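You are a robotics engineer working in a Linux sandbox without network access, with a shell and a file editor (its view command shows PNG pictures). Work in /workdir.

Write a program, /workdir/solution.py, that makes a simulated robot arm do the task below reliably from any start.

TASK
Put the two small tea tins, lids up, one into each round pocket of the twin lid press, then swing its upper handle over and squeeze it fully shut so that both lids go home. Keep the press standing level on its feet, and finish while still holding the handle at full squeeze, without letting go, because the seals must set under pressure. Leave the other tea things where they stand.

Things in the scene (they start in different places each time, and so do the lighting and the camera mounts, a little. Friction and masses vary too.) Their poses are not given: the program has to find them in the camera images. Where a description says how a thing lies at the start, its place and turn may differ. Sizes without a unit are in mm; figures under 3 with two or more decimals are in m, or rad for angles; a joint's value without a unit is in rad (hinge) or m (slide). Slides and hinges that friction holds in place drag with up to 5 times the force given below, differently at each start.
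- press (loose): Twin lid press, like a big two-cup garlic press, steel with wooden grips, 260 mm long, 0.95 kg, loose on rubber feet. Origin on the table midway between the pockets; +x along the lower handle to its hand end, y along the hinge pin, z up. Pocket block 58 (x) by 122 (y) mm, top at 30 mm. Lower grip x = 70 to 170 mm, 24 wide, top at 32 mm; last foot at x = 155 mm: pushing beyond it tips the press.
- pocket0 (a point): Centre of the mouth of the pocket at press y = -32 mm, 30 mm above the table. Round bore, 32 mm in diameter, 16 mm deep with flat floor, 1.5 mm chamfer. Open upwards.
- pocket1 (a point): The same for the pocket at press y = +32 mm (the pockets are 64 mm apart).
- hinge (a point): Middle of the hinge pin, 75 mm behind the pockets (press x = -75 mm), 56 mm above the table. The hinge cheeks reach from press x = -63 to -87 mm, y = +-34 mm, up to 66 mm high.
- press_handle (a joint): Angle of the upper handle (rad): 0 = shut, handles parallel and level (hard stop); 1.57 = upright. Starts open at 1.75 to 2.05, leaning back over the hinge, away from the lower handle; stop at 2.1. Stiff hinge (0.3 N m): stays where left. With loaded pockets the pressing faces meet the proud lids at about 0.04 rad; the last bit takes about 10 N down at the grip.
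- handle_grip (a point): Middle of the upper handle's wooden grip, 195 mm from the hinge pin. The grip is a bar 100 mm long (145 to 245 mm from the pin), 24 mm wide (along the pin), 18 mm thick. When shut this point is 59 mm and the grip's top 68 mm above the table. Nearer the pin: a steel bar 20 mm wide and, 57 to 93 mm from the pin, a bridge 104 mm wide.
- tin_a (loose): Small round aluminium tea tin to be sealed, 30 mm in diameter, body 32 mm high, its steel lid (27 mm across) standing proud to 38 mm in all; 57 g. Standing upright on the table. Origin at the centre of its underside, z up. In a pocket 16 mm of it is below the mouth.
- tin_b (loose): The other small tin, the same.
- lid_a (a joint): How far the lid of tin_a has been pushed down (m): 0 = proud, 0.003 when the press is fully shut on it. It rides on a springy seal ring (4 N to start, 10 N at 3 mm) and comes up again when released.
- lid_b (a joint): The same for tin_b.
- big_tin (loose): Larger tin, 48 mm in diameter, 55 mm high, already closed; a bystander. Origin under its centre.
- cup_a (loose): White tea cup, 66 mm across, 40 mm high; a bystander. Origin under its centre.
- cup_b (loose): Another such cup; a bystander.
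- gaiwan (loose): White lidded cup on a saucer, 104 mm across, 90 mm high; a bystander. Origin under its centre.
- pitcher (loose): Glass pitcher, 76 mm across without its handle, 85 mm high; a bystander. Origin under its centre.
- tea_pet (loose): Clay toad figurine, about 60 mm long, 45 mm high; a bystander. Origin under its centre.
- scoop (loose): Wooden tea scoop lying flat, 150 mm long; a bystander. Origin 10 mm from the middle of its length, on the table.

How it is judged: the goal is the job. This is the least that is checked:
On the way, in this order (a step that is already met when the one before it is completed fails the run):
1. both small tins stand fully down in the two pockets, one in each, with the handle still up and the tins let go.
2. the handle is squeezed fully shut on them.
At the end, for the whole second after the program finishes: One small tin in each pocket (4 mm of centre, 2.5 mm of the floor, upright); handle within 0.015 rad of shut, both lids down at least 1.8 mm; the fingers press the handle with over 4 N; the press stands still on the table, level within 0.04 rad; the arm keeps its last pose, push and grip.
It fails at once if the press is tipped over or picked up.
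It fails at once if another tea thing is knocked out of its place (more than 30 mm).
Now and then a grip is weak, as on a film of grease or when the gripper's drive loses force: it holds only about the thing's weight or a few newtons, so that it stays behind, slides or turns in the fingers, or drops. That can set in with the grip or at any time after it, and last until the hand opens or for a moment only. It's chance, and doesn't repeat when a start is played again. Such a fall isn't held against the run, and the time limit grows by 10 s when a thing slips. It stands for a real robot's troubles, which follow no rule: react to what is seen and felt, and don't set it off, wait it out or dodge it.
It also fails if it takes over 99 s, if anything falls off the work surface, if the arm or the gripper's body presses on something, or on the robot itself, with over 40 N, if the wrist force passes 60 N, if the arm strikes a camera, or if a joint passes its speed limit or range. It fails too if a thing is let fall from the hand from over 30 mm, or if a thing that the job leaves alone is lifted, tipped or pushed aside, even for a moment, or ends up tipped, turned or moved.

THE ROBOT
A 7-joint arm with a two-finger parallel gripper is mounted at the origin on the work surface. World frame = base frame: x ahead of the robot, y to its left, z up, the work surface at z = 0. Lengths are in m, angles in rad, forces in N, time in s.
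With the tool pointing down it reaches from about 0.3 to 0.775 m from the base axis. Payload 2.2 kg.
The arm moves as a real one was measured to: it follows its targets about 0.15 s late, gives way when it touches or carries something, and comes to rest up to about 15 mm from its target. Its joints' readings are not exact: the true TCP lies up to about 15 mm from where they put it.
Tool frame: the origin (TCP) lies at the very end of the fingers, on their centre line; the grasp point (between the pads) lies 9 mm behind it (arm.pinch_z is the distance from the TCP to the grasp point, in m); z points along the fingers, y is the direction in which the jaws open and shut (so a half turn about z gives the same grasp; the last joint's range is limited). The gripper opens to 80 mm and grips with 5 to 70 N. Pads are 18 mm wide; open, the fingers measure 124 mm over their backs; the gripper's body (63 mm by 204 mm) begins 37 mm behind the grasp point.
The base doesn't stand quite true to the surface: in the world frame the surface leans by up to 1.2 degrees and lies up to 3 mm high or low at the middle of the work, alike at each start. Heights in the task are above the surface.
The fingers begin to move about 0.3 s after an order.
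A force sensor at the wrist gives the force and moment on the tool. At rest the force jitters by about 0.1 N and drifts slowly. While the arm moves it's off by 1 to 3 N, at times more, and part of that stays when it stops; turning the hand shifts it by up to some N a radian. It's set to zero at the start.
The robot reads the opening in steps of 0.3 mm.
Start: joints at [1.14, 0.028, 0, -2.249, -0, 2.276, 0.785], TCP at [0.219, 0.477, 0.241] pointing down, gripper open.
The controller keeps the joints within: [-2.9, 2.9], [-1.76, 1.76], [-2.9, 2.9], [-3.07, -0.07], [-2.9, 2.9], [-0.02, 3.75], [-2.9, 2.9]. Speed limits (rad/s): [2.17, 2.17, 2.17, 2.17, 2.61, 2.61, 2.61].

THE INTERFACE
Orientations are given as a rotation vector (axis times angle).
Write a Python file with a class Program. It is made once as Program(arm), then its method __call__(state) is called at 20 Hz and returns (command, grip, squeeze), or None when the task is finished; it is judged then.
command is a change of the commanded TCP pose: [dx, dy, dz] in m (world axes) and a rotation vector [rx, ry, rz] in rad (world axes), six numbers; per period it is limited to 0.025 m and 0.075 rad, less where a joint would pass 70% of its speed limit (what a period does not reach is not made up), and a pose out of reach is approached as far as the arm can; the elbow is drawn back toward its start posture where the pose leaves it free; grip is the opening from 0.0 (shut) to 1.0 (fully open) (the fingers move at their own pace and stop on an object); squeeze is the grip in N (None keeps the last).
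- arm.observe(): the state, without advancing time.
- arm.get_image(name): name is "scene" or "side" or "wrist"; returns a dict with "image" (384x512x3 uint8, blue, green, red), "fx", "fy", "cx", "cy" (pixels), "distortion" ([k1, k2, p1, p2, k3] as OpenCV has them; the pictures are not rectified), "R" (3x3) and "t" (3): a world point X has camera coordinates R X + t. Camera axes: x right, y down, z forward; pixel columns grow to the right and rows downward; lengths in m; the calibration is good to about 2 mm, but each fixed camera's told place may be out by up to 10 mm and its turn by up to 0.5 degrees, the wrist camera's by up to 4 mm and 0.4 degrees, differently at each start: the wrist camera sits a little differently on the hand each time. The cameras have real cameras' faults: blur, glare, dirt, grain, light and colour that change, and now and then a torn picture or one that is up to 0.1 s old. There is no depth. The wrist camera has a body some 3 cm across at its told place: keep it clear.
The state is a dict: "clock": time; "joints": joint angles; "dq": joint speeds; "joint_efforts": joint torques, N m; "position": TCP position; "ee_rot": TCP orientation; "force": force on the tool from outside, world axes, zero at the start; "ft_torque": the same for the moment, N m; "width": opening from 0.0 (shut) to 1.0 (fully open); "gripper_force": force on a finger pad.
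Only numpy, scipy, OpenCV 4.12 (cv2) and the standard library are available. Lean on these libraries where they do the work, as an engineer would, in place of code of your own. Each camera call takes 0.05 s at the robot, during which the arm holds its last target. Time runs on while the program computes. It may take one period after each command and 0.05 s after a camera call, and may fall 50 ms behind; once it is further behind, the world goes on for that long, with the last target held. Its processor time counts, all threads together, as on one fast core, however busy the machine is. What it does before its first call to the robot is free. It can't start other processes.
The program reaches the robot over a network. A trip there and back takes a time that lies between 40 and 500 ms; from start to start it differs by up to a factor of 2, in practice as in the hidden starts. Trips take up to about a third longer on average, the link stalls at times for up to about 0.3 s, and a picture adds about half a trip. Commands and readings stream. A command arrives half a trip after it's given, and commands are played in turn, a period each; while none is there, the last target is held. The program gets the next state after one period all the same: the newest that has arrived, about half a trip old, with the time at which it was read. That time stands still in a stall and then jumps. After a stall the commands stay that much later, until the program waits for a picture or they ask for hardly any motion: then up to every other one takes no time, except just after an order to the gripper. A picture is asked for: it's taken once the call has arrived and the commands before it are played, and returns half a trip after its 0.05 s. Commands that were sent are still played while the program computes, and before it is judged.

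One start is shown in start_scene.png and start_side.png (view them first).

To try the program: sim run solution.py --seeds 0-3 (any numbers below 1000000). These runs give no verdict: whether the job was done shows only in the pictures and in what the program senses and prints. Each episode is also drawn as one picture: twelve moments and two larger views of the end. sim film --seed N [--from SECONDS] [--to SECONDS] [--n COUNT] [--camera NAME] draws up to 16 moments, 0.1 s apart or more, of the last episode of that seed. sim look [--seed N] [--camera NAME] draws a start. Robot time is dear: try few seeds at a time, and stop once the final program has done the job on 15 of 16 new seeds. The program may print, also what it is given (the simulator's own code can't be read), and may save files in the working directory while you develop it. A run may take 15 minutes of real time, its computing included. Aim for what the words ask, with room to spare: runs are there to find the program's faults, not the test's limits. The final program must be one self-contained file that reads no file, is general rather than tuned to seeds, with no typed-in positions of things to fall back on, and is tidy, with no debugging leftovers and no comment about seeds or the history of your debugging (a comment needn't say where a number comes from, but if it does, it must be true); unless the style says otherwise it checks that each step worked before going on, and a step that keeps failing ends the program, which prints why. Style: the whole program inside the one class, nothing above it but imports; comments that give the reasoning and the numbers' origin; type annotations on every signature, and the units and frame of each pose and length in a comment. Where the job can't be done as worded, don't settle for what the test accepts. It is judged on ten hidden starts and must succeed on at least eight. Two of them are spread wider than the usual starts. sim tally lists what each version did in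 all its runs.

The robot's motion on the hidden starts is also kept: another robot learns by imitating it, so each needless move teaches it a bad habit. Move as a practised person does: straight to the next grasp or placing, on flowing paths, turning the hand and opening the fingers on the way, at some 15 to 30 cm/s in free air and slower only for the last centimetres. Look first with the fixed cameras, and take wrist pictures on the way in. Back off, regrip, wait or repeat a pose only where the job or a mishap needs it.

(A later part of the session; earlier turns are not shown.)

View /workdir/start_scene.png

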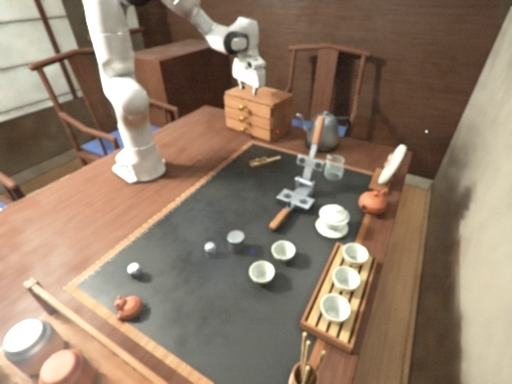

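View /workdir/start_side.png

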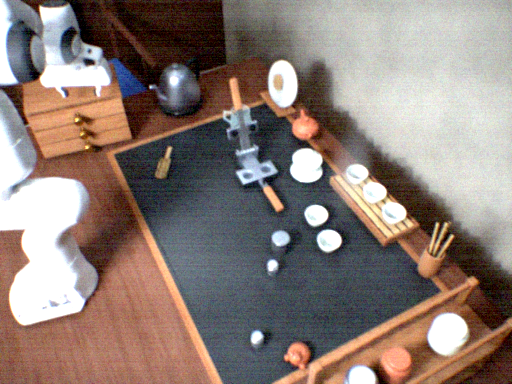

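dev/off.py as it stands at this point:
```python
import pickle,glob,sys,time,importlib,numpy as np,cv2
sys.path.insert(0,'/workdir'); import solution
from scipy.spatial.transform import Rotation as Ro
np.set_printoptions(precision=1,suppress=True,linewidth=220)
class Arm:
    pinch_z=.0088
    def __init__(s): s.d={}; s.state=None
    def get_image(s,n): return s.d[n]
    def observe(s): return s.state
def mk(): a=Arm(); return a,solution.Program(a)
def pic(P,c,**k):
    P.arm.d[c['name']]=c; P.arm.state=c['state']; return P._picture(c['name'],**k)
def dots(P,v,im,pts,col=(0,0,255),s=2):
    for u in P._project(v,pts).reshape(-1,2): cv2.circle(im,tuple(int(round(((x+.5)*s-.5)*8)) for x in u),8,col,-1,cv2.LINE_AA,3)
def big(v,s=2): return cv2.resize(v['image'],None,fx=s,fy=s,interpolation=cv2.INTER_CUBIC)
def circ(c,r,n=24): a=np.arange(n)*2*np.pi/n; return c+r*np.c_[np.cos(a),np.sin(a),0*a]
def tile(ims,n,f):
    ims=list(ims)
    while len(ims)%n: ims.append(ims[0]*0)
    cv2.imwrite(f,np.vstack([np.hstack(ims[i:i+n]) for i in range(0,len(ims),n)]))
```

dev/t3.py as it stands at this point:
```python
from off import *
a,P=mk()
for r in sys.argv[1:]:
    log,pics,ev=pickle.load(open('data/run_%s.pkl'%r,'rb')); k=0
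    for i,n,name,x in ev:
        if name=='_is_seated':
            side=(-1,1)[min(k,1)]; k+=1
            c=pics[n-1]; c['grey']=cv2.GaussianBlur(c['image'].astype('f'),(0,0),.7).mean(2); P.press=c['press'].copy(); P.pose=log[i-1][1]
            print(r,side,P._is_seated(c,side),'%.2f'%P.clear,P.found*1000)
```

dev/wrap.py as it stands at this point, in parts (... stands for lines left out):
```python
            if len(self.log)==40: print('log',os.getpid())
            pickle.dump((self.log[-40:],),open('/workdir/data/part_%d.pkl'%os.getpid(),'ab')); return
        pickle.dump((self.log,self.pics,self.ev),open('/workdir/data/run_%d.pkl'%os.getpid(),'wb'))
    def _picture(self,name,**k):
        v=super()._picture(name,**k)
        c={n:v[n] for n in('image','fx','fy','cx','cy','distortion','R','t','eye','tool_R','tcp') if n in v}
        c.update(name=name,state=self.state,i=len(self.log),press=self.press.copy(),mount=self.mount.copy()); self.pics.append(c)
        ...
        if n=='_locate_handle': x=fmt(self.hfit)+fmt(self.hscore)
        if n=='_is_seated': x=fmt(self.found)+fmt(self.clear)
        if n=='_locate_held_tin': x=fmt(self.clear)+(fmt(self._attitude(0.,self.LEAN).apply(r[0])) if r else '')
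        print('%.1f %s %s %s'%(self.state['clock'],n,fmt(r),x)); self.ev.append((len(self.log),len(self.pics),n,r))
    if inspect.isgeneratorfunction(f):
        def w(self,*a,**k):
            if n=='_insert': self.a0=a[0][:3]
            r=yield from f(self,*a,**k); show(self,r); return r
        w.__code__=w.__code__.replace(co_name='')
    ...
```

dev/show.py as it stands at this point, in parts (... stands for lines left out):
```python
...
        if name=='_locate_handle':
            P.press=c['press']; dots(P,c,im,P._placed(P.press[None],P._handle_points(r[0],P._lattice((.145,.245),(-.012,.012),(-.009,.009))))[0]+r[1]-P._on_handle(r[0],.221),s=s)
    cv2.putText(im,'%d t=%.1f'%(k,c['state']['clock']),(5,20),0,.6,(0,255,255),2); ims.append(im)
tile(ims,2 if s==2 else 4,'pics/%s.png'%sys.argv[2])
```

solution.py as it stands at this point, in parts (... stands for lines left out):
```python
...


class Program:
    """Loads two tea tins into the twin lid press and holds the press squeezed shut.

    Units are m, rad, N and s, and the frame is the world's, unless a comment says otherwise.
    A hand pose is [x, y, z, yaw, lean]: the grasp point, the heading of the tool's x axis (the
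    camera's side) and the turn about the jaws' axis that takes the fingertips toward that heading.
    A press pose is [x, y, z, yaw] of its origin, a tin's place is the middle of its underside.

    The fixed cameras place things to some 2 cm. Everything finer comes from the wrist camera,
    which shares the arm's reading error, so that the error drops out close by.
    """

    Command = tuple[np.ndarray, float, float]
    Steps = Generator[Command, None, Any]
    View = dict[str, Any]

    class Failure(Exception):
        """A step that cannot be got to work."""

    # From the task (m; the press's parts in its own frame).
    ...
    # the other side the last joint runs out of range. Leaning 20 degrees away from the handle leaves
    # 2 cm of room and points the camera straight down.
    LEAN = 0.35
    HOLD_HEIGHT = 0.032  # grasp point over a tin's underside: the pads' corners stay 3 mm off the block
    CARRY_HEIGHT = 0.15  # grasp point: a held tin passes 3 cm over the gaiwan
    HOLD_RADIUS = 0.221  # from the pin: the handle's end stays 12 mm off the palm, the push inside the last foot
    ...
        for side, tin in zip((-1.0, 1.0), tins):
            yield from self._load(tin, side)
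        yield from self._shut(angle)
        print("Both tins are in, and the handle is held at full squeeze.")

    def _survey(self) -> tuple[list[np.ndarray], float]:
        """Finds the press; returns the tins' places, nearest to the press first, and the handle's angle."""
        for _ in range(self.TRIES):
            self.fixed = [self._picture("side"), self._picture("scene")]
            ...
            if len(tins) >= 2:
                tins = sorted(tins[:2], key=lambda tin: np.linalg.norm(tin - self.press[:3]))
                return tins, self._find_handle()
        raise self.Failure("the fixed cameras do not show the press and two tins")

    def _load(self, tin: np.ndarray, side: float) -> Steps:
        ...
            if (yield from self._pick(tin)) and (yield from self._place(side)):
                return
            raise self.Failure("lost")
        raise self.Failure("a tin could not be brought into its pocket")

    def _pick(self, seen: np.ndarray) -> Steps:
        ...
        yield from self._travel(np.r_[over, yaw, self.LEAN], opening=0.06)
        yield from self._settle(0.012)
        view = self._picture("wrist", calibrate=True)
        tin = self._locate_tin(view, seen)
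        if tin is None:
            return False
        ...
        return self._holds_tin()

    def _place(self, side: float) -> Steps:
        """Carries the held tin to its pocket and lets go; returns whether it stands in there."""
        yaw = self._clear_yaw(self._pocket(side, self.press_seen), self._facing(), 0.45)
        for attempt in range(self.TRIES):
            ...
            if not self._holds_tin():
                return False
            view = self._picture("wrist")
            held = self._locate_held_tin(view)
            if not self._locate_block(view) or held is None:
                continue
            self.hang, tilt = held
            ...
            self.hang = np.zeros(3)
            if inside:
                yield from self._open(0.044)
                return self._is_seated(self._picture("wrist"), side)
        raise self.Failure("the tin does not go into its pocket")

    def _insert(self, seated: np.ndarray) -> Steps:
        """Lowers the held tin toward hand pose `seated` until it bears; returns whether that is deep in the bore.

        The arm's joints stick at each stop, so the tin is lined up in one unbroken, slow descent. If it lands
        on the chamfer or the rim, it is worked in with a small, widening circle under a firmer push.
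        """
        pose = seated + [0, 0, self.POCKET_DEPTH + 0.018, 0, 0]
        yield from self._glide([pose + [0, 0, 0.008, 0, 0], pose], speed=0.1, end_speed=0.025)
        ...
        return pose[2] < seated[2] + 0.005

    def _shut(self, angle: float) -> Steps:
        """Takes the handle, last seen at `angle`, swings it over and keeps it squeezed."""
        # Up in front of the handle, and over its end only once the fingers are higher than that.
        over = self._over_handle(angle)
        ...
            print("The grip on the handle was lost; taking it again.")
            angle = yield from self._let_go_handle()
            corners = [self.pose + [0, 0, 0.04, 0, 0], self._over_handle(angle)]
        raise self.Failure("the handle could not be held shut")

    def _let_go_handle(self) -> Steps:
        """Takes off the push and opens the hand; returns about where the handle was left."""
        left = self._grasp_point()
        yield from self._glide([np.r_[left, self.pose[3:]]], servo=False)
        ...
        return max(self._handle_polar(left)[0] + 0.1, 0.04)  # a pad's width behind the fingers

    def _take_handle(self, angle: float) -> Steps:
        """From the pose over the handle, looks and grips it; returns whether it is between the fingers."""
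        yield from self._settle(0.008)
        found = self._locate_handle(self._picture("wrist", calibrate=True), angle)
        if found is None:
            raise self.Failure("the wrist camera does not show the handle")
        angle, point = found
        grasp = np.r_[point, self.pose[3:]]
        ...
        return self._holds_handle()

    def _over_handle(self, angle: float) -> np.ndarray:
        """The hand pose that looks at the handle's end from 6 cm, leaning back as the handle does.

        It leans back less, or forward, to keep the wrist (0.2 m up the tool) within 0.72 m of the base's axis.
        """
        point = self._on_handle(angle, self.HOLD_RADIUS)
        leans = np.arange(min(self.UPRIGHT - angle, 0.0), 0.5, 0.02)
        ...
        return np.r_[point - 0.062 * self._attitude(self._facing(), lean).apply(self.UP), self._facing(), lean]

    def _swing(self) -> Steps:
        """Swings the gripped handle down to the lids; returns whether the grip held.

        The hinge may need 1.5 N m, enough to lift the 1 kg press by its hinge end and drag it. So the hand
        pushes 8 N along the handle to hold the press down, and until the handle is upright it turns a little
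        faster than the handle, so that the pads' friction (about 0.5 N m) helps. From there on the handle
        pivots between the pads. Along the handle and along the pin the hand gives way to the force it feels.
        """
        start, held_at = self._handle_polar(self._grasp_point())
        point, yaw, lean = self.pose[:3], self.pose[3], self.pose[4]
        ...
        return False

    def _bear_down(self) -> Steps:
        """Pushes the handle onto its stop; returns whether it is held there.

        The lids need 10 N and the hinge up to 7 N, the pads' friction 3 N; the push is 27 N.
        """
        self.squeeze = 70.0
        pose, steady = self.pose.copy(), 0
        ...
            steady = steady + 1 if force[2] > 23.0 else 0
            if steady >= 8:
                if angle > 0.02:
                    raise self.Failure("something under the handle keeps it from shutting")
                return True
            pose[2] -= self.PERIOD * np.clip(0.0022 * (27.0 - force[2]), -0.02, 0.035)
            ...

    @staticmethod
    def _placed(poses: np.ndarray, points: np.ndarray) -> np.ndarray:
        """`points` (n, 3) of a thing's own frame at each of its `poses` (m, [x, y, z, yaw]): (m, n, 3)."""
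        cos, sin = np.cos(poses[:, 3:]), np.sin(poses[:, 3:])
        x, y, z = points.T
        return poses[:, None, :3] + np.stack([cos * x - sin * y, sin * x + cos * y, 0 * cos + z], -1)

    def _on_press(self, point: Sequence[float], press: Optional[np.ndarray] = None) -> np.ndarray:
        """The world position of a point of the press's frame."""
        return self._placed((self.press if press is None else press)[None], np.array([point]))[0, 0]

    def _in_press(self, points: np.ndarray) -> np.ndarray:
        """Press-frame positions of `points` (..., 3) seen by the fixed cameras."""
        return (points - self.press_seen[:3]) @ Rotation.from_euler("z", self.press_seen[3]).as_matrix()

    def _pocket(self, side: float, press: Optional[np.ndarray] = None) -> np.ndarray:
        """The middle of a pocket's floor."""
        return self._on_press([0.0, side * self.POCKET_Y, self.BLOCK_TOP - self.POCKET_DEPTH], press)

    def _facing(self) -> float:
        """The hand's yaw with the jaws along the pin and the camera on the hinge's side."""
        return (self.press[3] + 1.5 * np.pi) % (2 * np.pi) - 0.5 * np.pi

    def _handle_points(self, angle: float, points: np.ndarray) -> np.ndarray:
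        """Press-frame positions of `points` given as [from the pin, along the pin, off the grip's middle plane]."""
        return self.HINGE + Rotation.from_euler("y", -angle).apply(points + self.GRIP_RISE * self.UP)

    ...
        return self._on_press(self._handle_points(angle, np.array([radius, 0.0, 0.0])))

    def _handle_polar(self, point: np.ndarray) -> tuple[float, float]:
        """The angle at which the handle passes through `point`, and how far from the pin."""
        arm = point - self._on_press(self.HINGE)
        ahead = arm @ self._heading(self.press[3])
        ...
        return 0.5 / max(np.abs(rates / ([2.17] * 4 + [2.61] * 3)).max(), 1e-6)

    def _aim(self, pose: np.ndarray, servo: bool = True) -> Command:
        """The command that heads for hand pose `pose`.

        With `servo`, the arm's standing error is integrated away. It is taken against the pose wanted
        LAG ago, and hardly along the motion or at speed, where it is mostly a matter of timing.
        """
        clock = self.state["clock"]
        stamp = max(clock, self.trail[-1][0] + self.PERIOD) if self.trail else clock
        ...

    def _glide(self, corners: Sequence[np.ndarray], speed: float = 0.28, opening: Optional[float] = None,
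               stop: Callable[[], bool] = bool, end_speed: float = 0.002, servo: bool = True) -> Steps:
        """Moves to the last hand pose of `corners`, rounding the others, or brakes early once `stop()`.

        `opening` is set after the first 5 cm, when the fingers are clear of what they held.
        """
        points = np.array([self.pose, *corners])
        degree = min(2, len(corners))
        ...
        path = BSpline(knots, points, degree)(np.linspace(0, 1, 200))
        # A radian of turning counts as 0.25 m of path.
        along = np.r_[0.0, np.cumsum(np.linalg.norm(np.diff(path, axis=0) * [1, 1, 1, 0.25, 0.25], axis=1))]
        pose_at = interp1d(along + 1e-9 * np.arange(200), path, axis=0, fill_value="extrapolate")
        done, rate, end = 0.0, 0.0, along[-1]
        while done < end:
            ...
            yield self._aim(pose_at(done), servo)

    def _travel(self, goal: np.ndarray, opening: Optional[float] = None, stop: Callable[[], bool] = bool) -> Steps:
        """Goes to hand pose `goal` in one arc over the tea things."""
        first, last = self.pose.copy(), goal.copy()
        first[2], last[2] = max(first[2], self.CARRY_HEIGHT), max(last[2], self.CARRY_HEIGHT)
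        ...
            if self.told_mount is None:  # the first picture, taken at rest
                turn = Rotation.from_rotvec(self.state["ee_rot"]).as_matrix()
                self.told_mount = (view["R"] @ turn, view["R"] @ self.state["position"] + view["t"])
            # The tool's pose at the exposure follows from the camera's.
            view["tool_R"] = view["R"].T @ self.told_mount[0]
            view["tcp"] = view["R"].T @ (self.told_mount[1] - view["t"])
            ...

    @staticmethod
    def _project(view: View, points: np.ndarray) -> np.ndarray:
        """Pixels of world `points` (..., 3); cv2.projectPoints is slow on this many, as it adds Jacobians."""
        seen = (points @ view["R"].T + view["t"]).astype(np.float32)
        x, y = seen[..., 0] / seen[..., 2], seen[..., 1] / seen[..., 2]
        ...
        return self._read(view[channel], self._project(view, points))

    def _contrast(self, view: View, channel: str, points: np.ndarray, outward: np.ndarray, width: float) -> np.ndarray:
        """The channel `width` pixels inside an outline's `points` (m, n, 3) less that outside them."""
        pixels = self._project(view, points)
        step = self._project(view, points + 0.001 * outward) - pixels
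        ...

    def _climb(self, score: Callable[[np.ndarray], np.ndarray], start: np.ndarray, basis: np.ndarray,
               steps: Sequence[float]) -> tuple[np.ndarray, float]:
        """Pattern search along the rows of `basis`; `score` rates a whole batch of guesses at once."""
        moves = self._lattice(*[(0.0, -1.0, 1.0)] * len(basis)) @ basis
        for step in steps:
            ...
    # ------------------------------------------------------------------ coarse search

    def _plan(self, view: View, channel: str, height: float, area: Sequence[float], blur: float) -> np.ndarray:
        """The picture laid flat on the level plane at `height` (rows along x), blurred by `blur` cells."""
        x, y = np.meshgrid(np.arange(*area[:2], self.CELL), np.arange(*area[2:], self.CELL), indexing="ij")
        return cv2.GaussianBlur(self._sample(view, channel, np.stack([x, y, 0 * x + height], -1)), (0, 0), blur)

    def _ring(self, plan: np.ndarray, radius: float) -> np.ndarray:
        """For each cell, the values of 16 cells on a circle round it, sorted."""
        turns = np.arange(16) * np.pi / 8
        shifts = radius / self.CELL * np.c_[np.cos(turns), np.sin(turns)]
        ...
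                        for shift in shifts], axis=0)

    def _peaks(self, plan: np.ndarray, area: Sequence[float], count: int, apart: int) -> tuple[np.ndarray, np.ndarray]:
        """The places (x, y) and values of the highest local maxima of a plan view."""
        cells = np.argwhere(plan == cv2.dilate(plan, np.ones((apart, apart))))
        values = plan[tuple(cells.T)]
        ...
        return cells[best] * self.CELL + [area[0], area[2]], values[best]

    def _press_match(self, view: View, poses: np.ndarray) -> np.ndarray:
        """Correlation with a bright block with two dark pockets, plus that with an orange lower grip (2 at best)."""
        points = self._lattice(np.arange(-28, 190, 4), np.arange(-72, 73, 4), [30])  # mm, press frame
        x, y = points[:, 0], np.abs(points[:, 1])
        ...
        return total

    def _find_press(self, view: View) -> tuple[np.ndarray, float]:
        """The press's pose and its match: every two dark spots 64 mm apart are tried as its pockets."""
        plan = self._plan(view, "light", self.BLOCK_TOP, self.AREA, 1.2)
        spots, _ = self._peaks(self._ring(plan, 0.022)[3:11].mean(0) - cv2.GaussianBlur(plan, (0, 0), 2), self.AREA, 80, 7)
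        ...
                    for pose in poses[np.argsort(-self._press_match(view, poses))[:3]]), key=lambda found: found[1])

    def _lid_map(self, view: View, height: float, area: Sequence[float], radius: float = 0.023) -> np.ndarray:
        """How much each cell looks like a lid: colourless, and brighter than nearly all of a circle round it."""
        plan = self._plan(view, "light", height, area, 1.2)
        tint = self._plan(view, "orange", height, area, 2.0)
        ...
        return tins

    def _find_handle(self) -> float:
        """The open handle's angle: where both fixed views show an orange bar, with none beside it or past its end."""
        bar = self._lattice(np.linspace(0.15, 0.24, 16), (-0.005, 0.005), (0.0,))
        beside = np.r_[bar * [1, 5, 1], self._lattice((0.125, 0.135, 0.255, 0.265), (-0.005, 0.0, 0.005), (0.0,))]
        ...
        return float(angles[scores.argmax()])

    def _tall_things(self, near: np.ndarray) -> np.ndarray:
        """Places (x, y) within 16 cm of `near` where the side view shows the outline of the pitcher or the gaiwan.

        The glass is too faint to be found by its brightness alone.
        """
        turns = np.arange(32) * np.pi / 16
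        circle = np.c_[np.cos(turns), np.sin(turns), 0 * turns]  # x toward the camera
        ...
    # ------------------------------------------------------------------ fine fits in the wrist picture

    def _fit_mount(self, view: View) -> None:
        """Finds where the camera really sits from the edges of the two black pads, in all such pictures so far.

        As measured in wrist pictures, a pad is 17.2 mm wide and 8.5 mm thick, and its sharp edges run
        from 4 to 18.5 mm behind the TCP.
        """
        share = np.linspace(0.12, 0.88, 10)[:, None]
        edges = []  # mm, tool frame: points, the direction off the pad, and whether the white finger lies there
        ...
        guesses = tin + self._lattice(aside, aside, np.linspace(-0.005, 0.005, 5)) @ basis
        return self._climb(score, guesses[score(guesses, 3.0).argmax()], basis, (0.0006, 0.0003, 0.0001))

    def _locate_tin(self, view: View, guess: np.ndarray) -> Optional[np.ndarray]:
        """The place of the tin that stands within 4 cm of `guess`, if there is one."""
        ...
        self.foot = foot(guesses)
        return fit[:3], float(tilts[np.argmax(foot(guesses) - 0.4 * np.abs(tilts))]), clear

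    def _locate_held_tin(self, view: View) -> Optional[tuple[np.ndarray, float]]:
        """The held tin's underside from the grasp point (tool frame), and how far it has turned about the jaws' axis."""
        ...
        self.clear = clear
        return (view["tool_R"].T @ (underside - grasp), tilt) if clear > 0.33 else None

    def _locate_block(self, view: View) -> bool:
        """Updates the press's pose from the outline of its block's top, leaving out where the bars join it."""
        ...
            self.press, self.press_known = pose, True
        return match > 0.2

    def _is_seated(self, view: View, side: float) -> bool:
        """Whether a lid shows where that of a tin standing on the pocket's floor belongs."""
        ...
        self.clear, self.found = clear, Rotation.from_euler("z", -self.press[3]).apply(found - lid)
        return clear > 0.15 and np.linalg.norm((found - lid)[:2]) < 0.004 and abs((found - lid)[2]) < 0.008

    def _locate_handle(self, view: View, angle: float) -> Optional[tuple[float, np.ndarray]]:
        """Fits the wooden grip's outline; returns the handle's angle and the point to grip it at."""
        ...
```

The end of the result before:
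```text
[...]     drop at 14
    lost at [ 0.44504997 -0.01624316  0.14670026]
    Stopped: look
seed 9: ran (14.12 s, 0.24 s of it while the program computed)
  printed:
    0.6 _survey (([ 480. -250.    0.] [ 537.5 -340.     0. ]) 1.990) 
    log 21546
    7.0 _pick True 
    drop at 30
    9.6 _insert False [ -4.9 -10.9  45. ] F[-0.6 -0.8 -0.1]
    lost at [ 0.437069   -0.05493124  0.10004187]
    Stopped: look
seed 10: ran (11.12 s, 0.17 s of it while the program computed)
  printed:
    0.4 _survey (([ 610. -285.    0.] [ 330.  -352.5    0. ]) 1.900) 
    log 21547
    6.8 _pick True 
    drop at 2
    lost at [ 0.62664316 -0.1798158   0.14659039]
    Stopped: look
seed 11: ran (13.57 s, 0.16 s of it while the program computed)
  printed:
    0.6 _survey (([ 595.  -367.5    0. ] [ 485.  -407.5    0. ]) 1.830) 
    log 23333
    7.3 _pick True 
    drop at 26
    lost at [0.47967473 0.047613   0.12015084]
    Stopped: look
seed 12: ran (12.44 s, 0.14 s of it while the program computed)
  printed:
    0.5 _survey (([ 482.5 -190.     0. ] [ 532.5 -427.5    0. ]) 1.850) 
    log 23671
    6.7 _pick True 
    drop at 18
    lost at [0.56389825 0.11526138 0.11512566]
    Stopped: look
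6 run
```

```bash
cd /workdir; cat > dev/d.py <<'E'
from off import *
ims=[]
for r in sys.argv[1:]:
    log,pics,ev=pickle.load(open('data/run_%s.pkl'%r,'rb'))
    ims+=[pics[-8]['image'],pics[-5]['image'],pics[-4]['image'],pics[-3]['image']]
tile(ims,4,'pics/a.png')
E
python3 dev/d.py 21544 21545 21546 21547 23333 23671
```

View /workdir/pics/a.png

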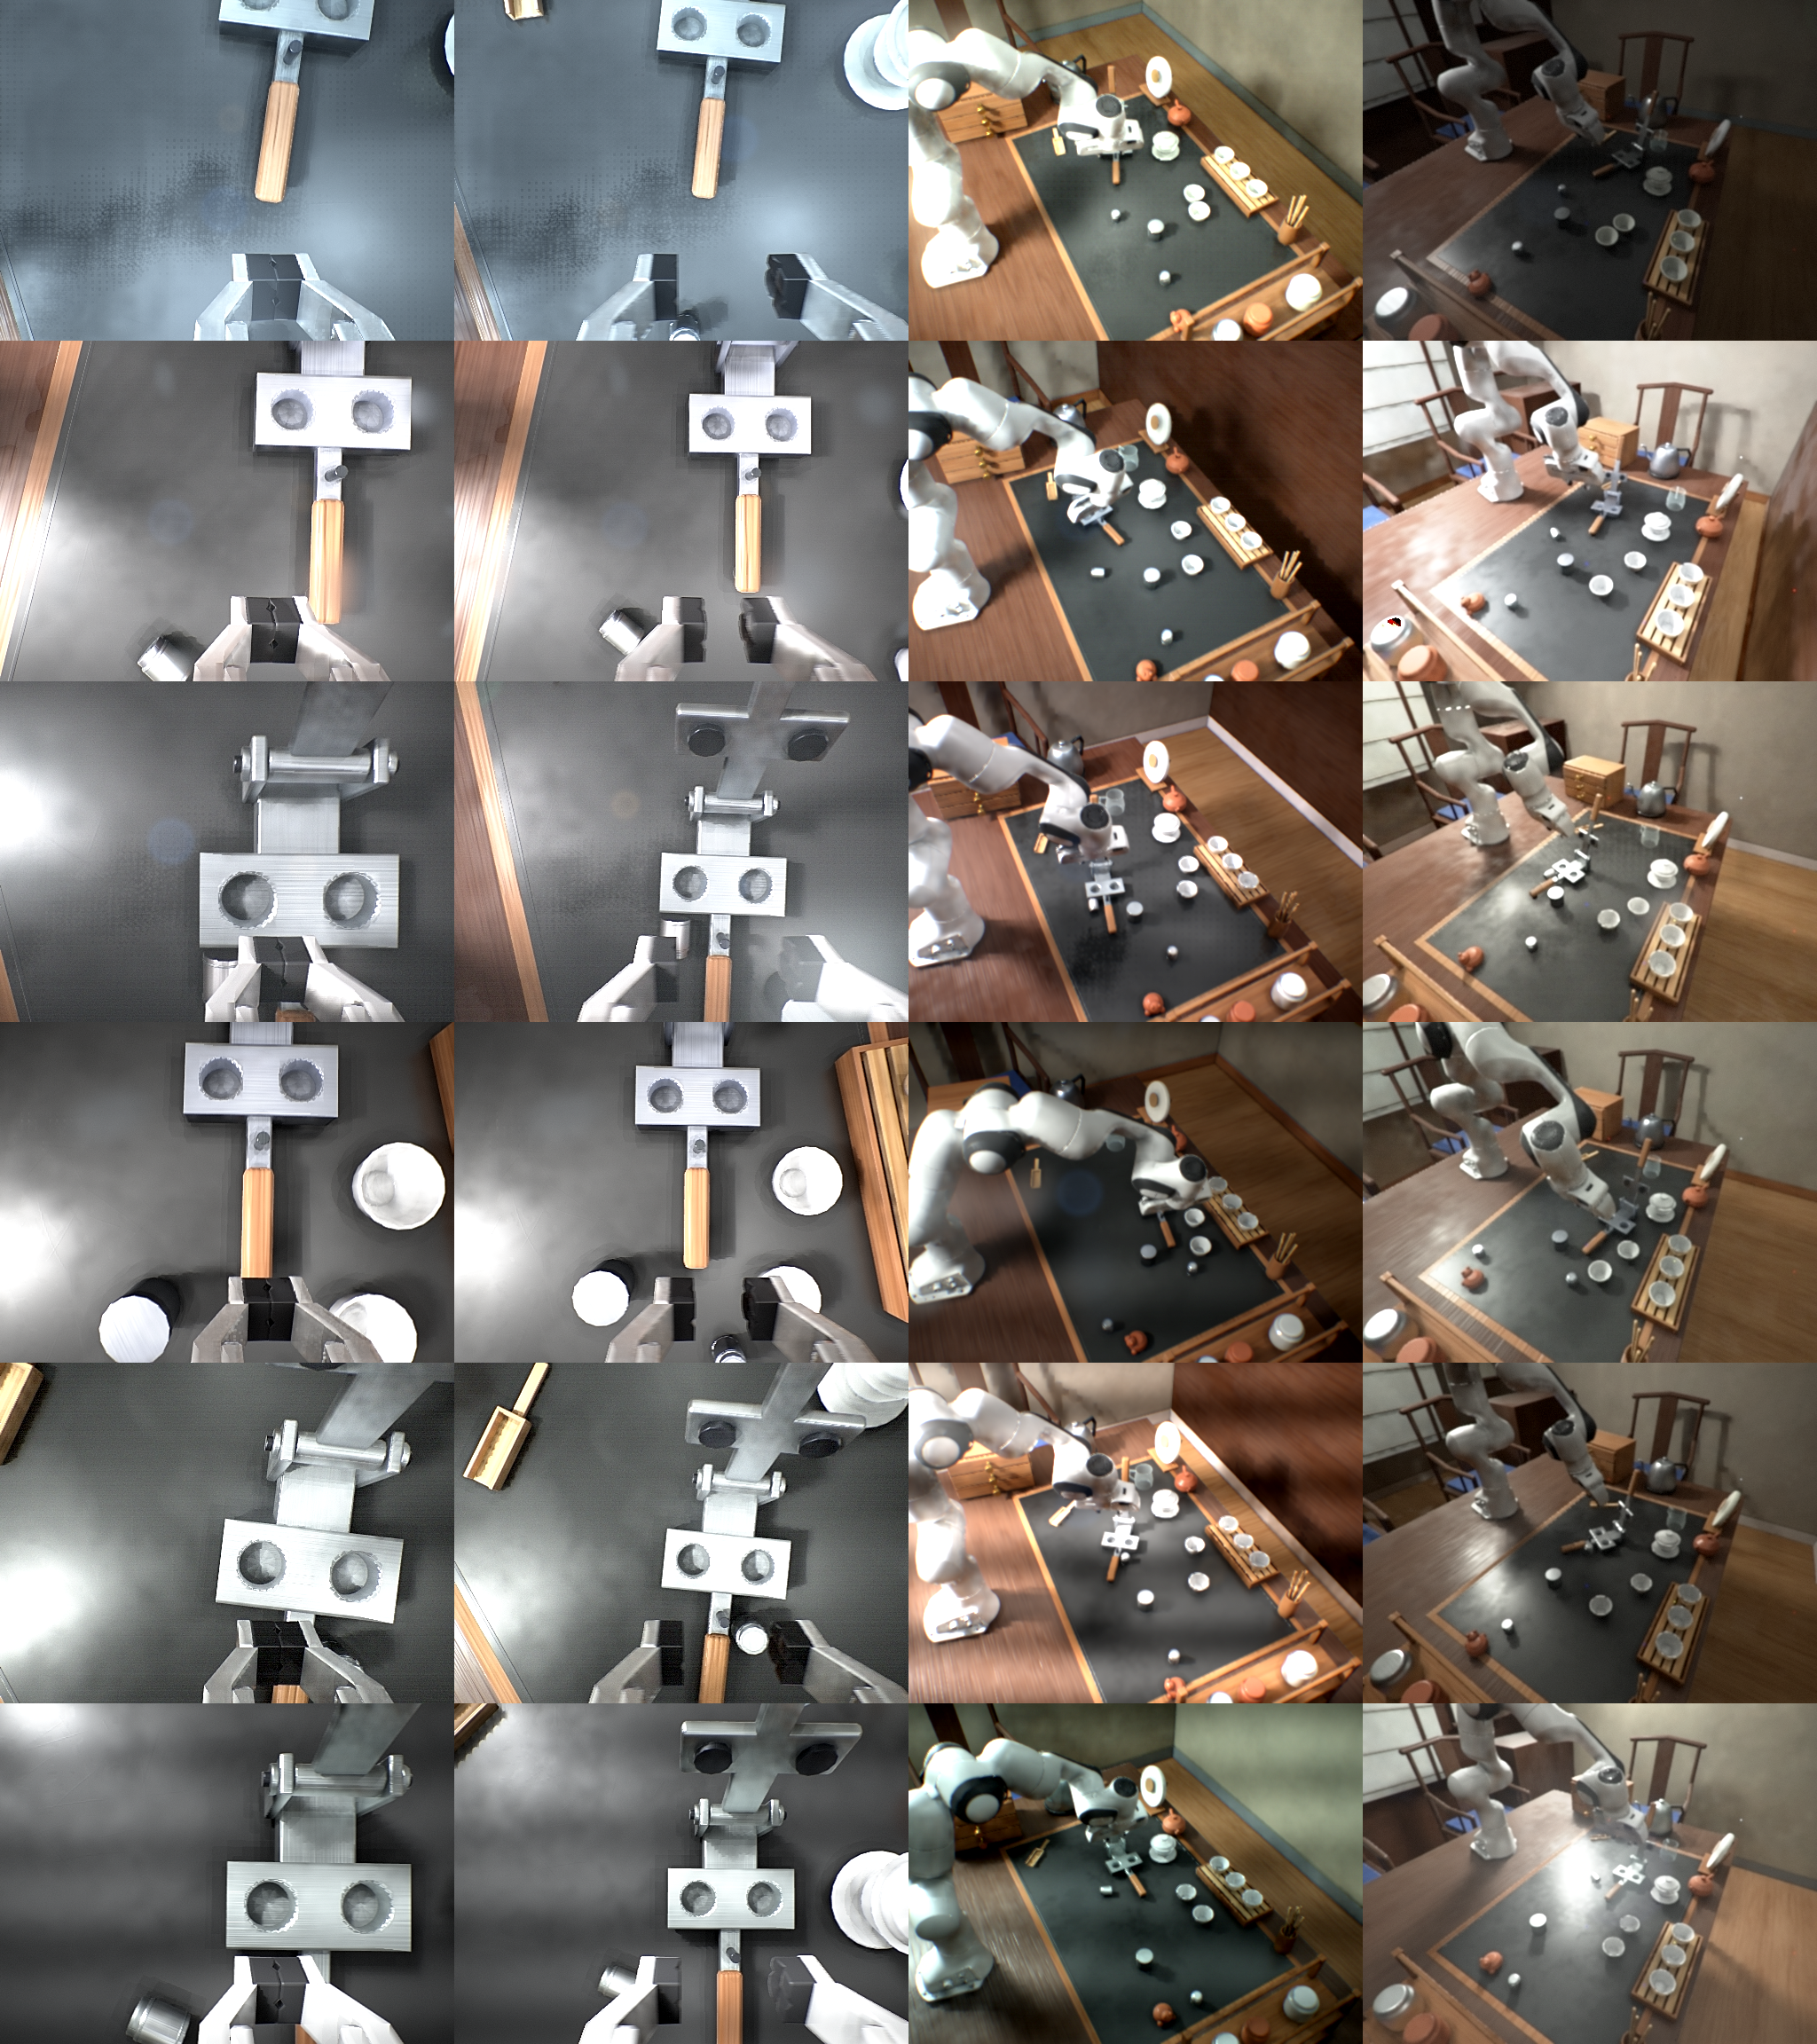

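```bash
cd /workdir; cp solution.py dev/v1.py; cat > solution.py <<'E'
from typing import Any, Callable, Generator, Optional, Sequence

import cv2
import numpy as np
from scipy.interpolate import BSpline, interp1d
from scipy.spatial.transform import Rotation


class Program:
    """Loads two tea tins into the twin lid press and holds the press squeezed shut.

    Units are m, rad, N and s, and the frame is the world's, unless a comment says otherwise.
    A hand pose is [x, y, z, yaw, lean]: the grasp point, the heading of the tool's x axis (the
    camera's side) and the turn about the jaws' axis that takes the fingertips toward that heading.
    A press pose is [x, y, z, yaw] of its origin. A standing tin's place is the middle of its underside.

    The fixed cameras place things to some 2 cm. Everything finer comes from the wrist camera,
    which shares the arm's reading error, so that the error drops out close by.
    The job is one generator that yields a command each period.
    """

    Command = tuple[np.ndarray, float, float]
    Steps = Generator[Command, None, Any]
    View = dict[str, Any]

    class Failure(Exception):
        """A step that cannot be got to work."""

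    # From the task (m; the press's parts in its own frame).
    TIN_RADIUS, TIN_BODY, TIN_HEIGHT = 0.015, 0.032, 0.038
    BLOCK_X, BLOCK_Y, BLOCK_TOP = 0.029, 0.061, 0.030
    POCKET_Y, POCKET_DEPTH = 0.032, 0.016
    HINGE = np.array([-0.075, 0.0, 0.056])
    GRIP_RISE = 0.003  # the shut grip's middle is 59 mm high, the pin 56 mm
    STROKE = 0.080
    PERIOD = 0.05  # s
    UP = np.array([0.0, 0.0, 1.0])
    # Measured in wrist pictures (m): the 27 mm lid has twelve sides, hence its mean radius, and bears a
    # round boss; the body has a band whose lower edge is 26 mm up.
    LID_RADIUS, BOSS_RADIUS, BAND_HEIGHT = 0.0132, 0.010, 0.026

    AREA = (0.24, 0.84, -0.50, 0.50)  # the mat, which is searched: x from, x to, y from, y to (m)
    CELL = 0.0025  # of a plan view (m)

    # Upright at a pocket, the camera (75 mm off the tool's axis) would meet the open handle, and on
    # the other side the last joint runs out of range. Leaning 20 degrees away from the handle leaves
    # 2 cm of room and points the camera straight down.
    LEAN = 0.35  # rad
    HOLD_HEIGHT = 0.032  # m, grasp point over a tin's underside: the pads' corners stay 4 mm off the block
    CARRY_HEIGHT = 0.15  # m, of the grasp point: a held tin passes 3 cm over the gaiwan
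    HOLD_RADIUS = 0.221  # m from the pin: the handle's end clears the palm, the push stays inside the last foot
    UPRIGHT = 1.5  # rad, handle angle below which the push on it also holds the press down
    READY = 0.06  # m, opening on the way to a grasp
    LAG = 0.23  # s from giving a target to reading it back, measured
    NUDGE = 0.4  # share of the position error added to the target at once, against the joints' stiction
    TRIES = 4

    def __init__(self, arm: Any) -> None:
        self.arm = arm
        self.state: dict[str, Any] = {}
        self.pose = np.zeros(5)  # the hand pose wanted now
        self.sent = (np.zeros(3), Rotation.identity())  # the TCP pose commanded so far
        self.trail: list[np.ndarray] = []  # recent [time, *pose]
        self.trim = np.zeros(6)  # shift and turn added to the wanted pose so that the arm gets there
        self.miss = np.zeros(3)  # the position error now
        self.hang = np.zeros(3)  # from the grasp point to the underside of a tin being inserted, tool frame
        self.rest = np.zeros(3)  # the force reading just before the handle is gripped
        self.opening, self.squeeze = self.STROKE, 30.0
        self.told_mount: Optional[tuple[np.ndarray, np.ndarray]] = None  # R, t from tool frame to wrist camera
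        self.pad_scores: list[Callable[[np.ndarray, float], np.ndarray]] = []  # one per calibration picture
        self.pad_votes = 0.0  # their sum over a lattice of mounts
        self.mount = np.zeros(3)  # the wrist camera's true place less its told one, tool frame
        self.fixed: list[Program.View] = []  # the side and the scene view of the start
        self.press_seen = np.zeros(4)  # press pose in the side view
        self.press = np.zeros(4)  # press pose as the arm has to reach for it
        self.press_known = False  # whether the wrist camera has seen the press
        self.shift = np.zeros(3)  # where the arm last found a tin, less where the side view showed it
        self.steps = self._job()

    def __call__(self, state: dict[str, Any]) -> Optional[Command]:
        self.state = state
        try:
            return next(self.steps, None)
        except self.Failure as failure:
            print(f"Stopped: {failure}.")
            return None

    # ------------------------------------------------------------------ the job

    def _job(self) -> Steps:
        turn = Rotation.from_rotvec(self.state["ee_rot"])
        heading = turn.apply([1.0, 0.0, 0.0])
        self.pose = np.r_[self._grasp_point(), np.arctan2(heading[1], heading[0]), 0.0]
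        self.sent = (np.array(self.state["position"]), turn)
        self._picture("wrist", calibrate=True)
        tins, angle = self._survey()
        for side, tin in zip((-1.0, 1.0), tins):
            yield from self._load(tin, side)
        yield from self._shut(angle)
        print("Both tins are in, and the handle is held at full squeeze.")

    def _survey(self) -> tuple[list[np.ndarray], float]:
        """Finds the press; returns the tins' places, nearest to the press first, and the handle's angle."""
        for _ in range(self.TRIES):
            self.fixed = [self._picture("side"), self._picture("scene")]
            (press, match), (other, other_match) = (self._find_press(view) for view in self.fixed)
            agree = np.linalg.norm((other - press)[:2]) < 0.05
            if match < (1.1 if agree else 1.5):  # a clear press gives 1.6 to 1.9
                continue
            self.press_seen, self.press = press, press.copy()
            if agree and other_match > 1.1:  # shift the scene view onto the side view
                self.fixed[1]["t"] = self.fixed[1]["t"] + self.fixed[1]["R"] @ (other - press)[:3]
            tins = self._find_tins()
            if len(tins) >= 2:
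                return sorted(tins[:2], key=lambda tin: np.linalg.norm(tin - press[:3])), self._find_handle()
        raise self.Failure("the fixed cameras do not show the press and two tins")

    def _load(self, home: np.ndarray, side: float) -> Steps:
        """Brings the tin seen at `home` into the pocket on `side` (the sign of its press y)."""
        places = [home]
        for attempt in range(self.TRIES + 2):
            if not places:
                if (yield from self._is_loaded(side)):
                    return
                places = yield from self._search(home)
            if (yield from self._pick(places.pop(0), home, may_lie=attempt > 0)):
                if (yield from self._place(side)):
                    return
                print("The tin slipped or is not seated; looking for it.")
                places = []
        raise self.Failure("a tin could not be brought into its pocket")

    def _pick(self, seen: np.ndarray, home: np.ndarray, may_lie: bool) -> Steps:
        """Grasps the tin seen at `seen`; returns whether it is between the fingers.

        If it `may_lie` on its side, and does, it is first stood up at `home`, where there is room.
        """
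        by_handle = np.linalg.norm(self._in_press(seen)[:2] - self.HINGE[:2]) < 0.16
        yaw = self._clear_yaw(seen, 0.45 if by_handle else np.pi, self.LEAN)
        # From 5 cm over the grasp and 2 cm back, the whole tin shows beyond the fingertips.
        over = seen + self.shift - 0.02 * self._heading(yaw) + (self.HOLD_HEIGHT + 0.05) * self.UP
        yield from self._travel(np.r_[over, yaw, self.LEAN], opening=self.READY)
        yield from self._settle(0.012)
        tin, match, view = self._look(lambda view: self._locate_tin(view, seen + self.shift), 0.5, calibrate=True)
        if may_lie:
            lying, lying_match = self._locate_lying_tin(view, seen + self.shift)
            if lying_match > max(0.2, self._upright_match(view, tin)):
                yield from self._stand_up(lying, home)
                return (yield from self._pick(home, home, may_lie=False))
            if match > 0.5 and tin[2] > (seen + self.shift)[2] + 0.013:  # the 30 mm foot looks like a nearer lid
                raise self.Failure("a fallen tin stands on its lid")
        if match < 0.25:
            return False
        if not may_lie:
            self.shift = tin - seen
        if not self.press_known:
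            self.press[:3] = self.press_seen[:3] + self.shift
        grasp = np.r_[tin + self.HOLD_HEIGHT * self.UP, yaw, self.LEAN]
        yield from self._grasp(grasp, self.UP, 45.0)
        return self._holds_tin()

    def _grasp(self, grasp: np.ndarray, retreat: np.ndarray, squeeze: float) -> Steps:
        """Comes in against the direction `retreat` to hand pose `grasp` and closes, unless something is in the way."""
        before = self._force()

        def blocked() -> bool:
            return np.linalg.norm(self._force() - before) > 6.0

        yield from self._glide([grasp + np.r_[0.035 * retreat, 0, 0], grasp], speed=0.12, stop=blocked)
        self.opening, self.squeeze = (self.opening if blocked() else 0.0), squeeze
        gaps = [self._gap()]
        while self.opening == 0.0 and len(gaps) < 2.0 / self.PERIOD:
            free = gaps[-1] > 0.036  # the arm comes to rest while the fingers close
            if free:
                self.rest = self._force()
            yield self._aim(self.pose, servo=free)
            gaps.append(self._gap())
            if gaps[-1] < 0.015 or (not free and len(gaps) > 3 and gaps[-3] - gaps[-1] < 0.0008
                                    and self.state["gripper_force"] > 2.0):
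                return

    def _over_pocket(self, side: float) -> np.ndarray:
        """The hand pose, 30 mm over the mouth and 12 mm back, that shows the block's outline past a held tin."""
        yaw = self._clear_yaw(self._pocket(side, self.press_seen), 0.45, self.LEAN)
        over = self._pocket(side) + (self.POCKET_DEPTH + self.HOLD_HEIGHT + 0.03) * self.UP
        return np.r_[over - 0.012 * self._heading(yaw), yaw, self.LEAN]

    def _place(self, side: float) -> Steps:
        """Carries the held tin to its pocket and lets go; returns whether it stands in there."""
        over = self._over_pocket(side)
        yield from self._travel(over, stop=lambda: not self._holds_tin())
        for _ in range(self.TRIES):
            yield from self._settle(0.008)
            if not self._holds_tin():
                return False
            view = self._update_press()
            self.hang, tilt = self._locate_held_tin(view)
            lean = self.LEAN + np.clip(tilt - np.clip(tilt, -0.05, 0.05), -0.06, 0.35)  # the bore forgives 0.05 rad
            seated = np.r_[self._pocket(side) - self._attitude(over[3], lean).apply(self.hang), over[3], lean]
            inside = yield from self._insert(seated)
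            self.hang = np.zeros(3)
            if inside:
                yield from self._open(0.044)  # this keeps the fingers 1 cm off the other tin
                return self._look(lambda view: self._locate_seated_tin(view, side), 0.25)[1] > 0.25
            yield from self._glide([self.pose + [0, 0, 0.025, 0, 0], over], speed=0.12)
        raise self.Failure("the tin does not go into its pocket")

    def _update_press(self) -> View:
        """Takes the press's pose from a wrist picture of its block, and returns that picture."""
        press, match, view = self._look(self._locate_block, 0.55)
        if match < 0.25:
            raise self.Failure("the wrist camera does not show the pocket block")
        self.press, self.press_known = press, True
        return view

    def _insert(self, seated: np.ndarray) -> Steps:
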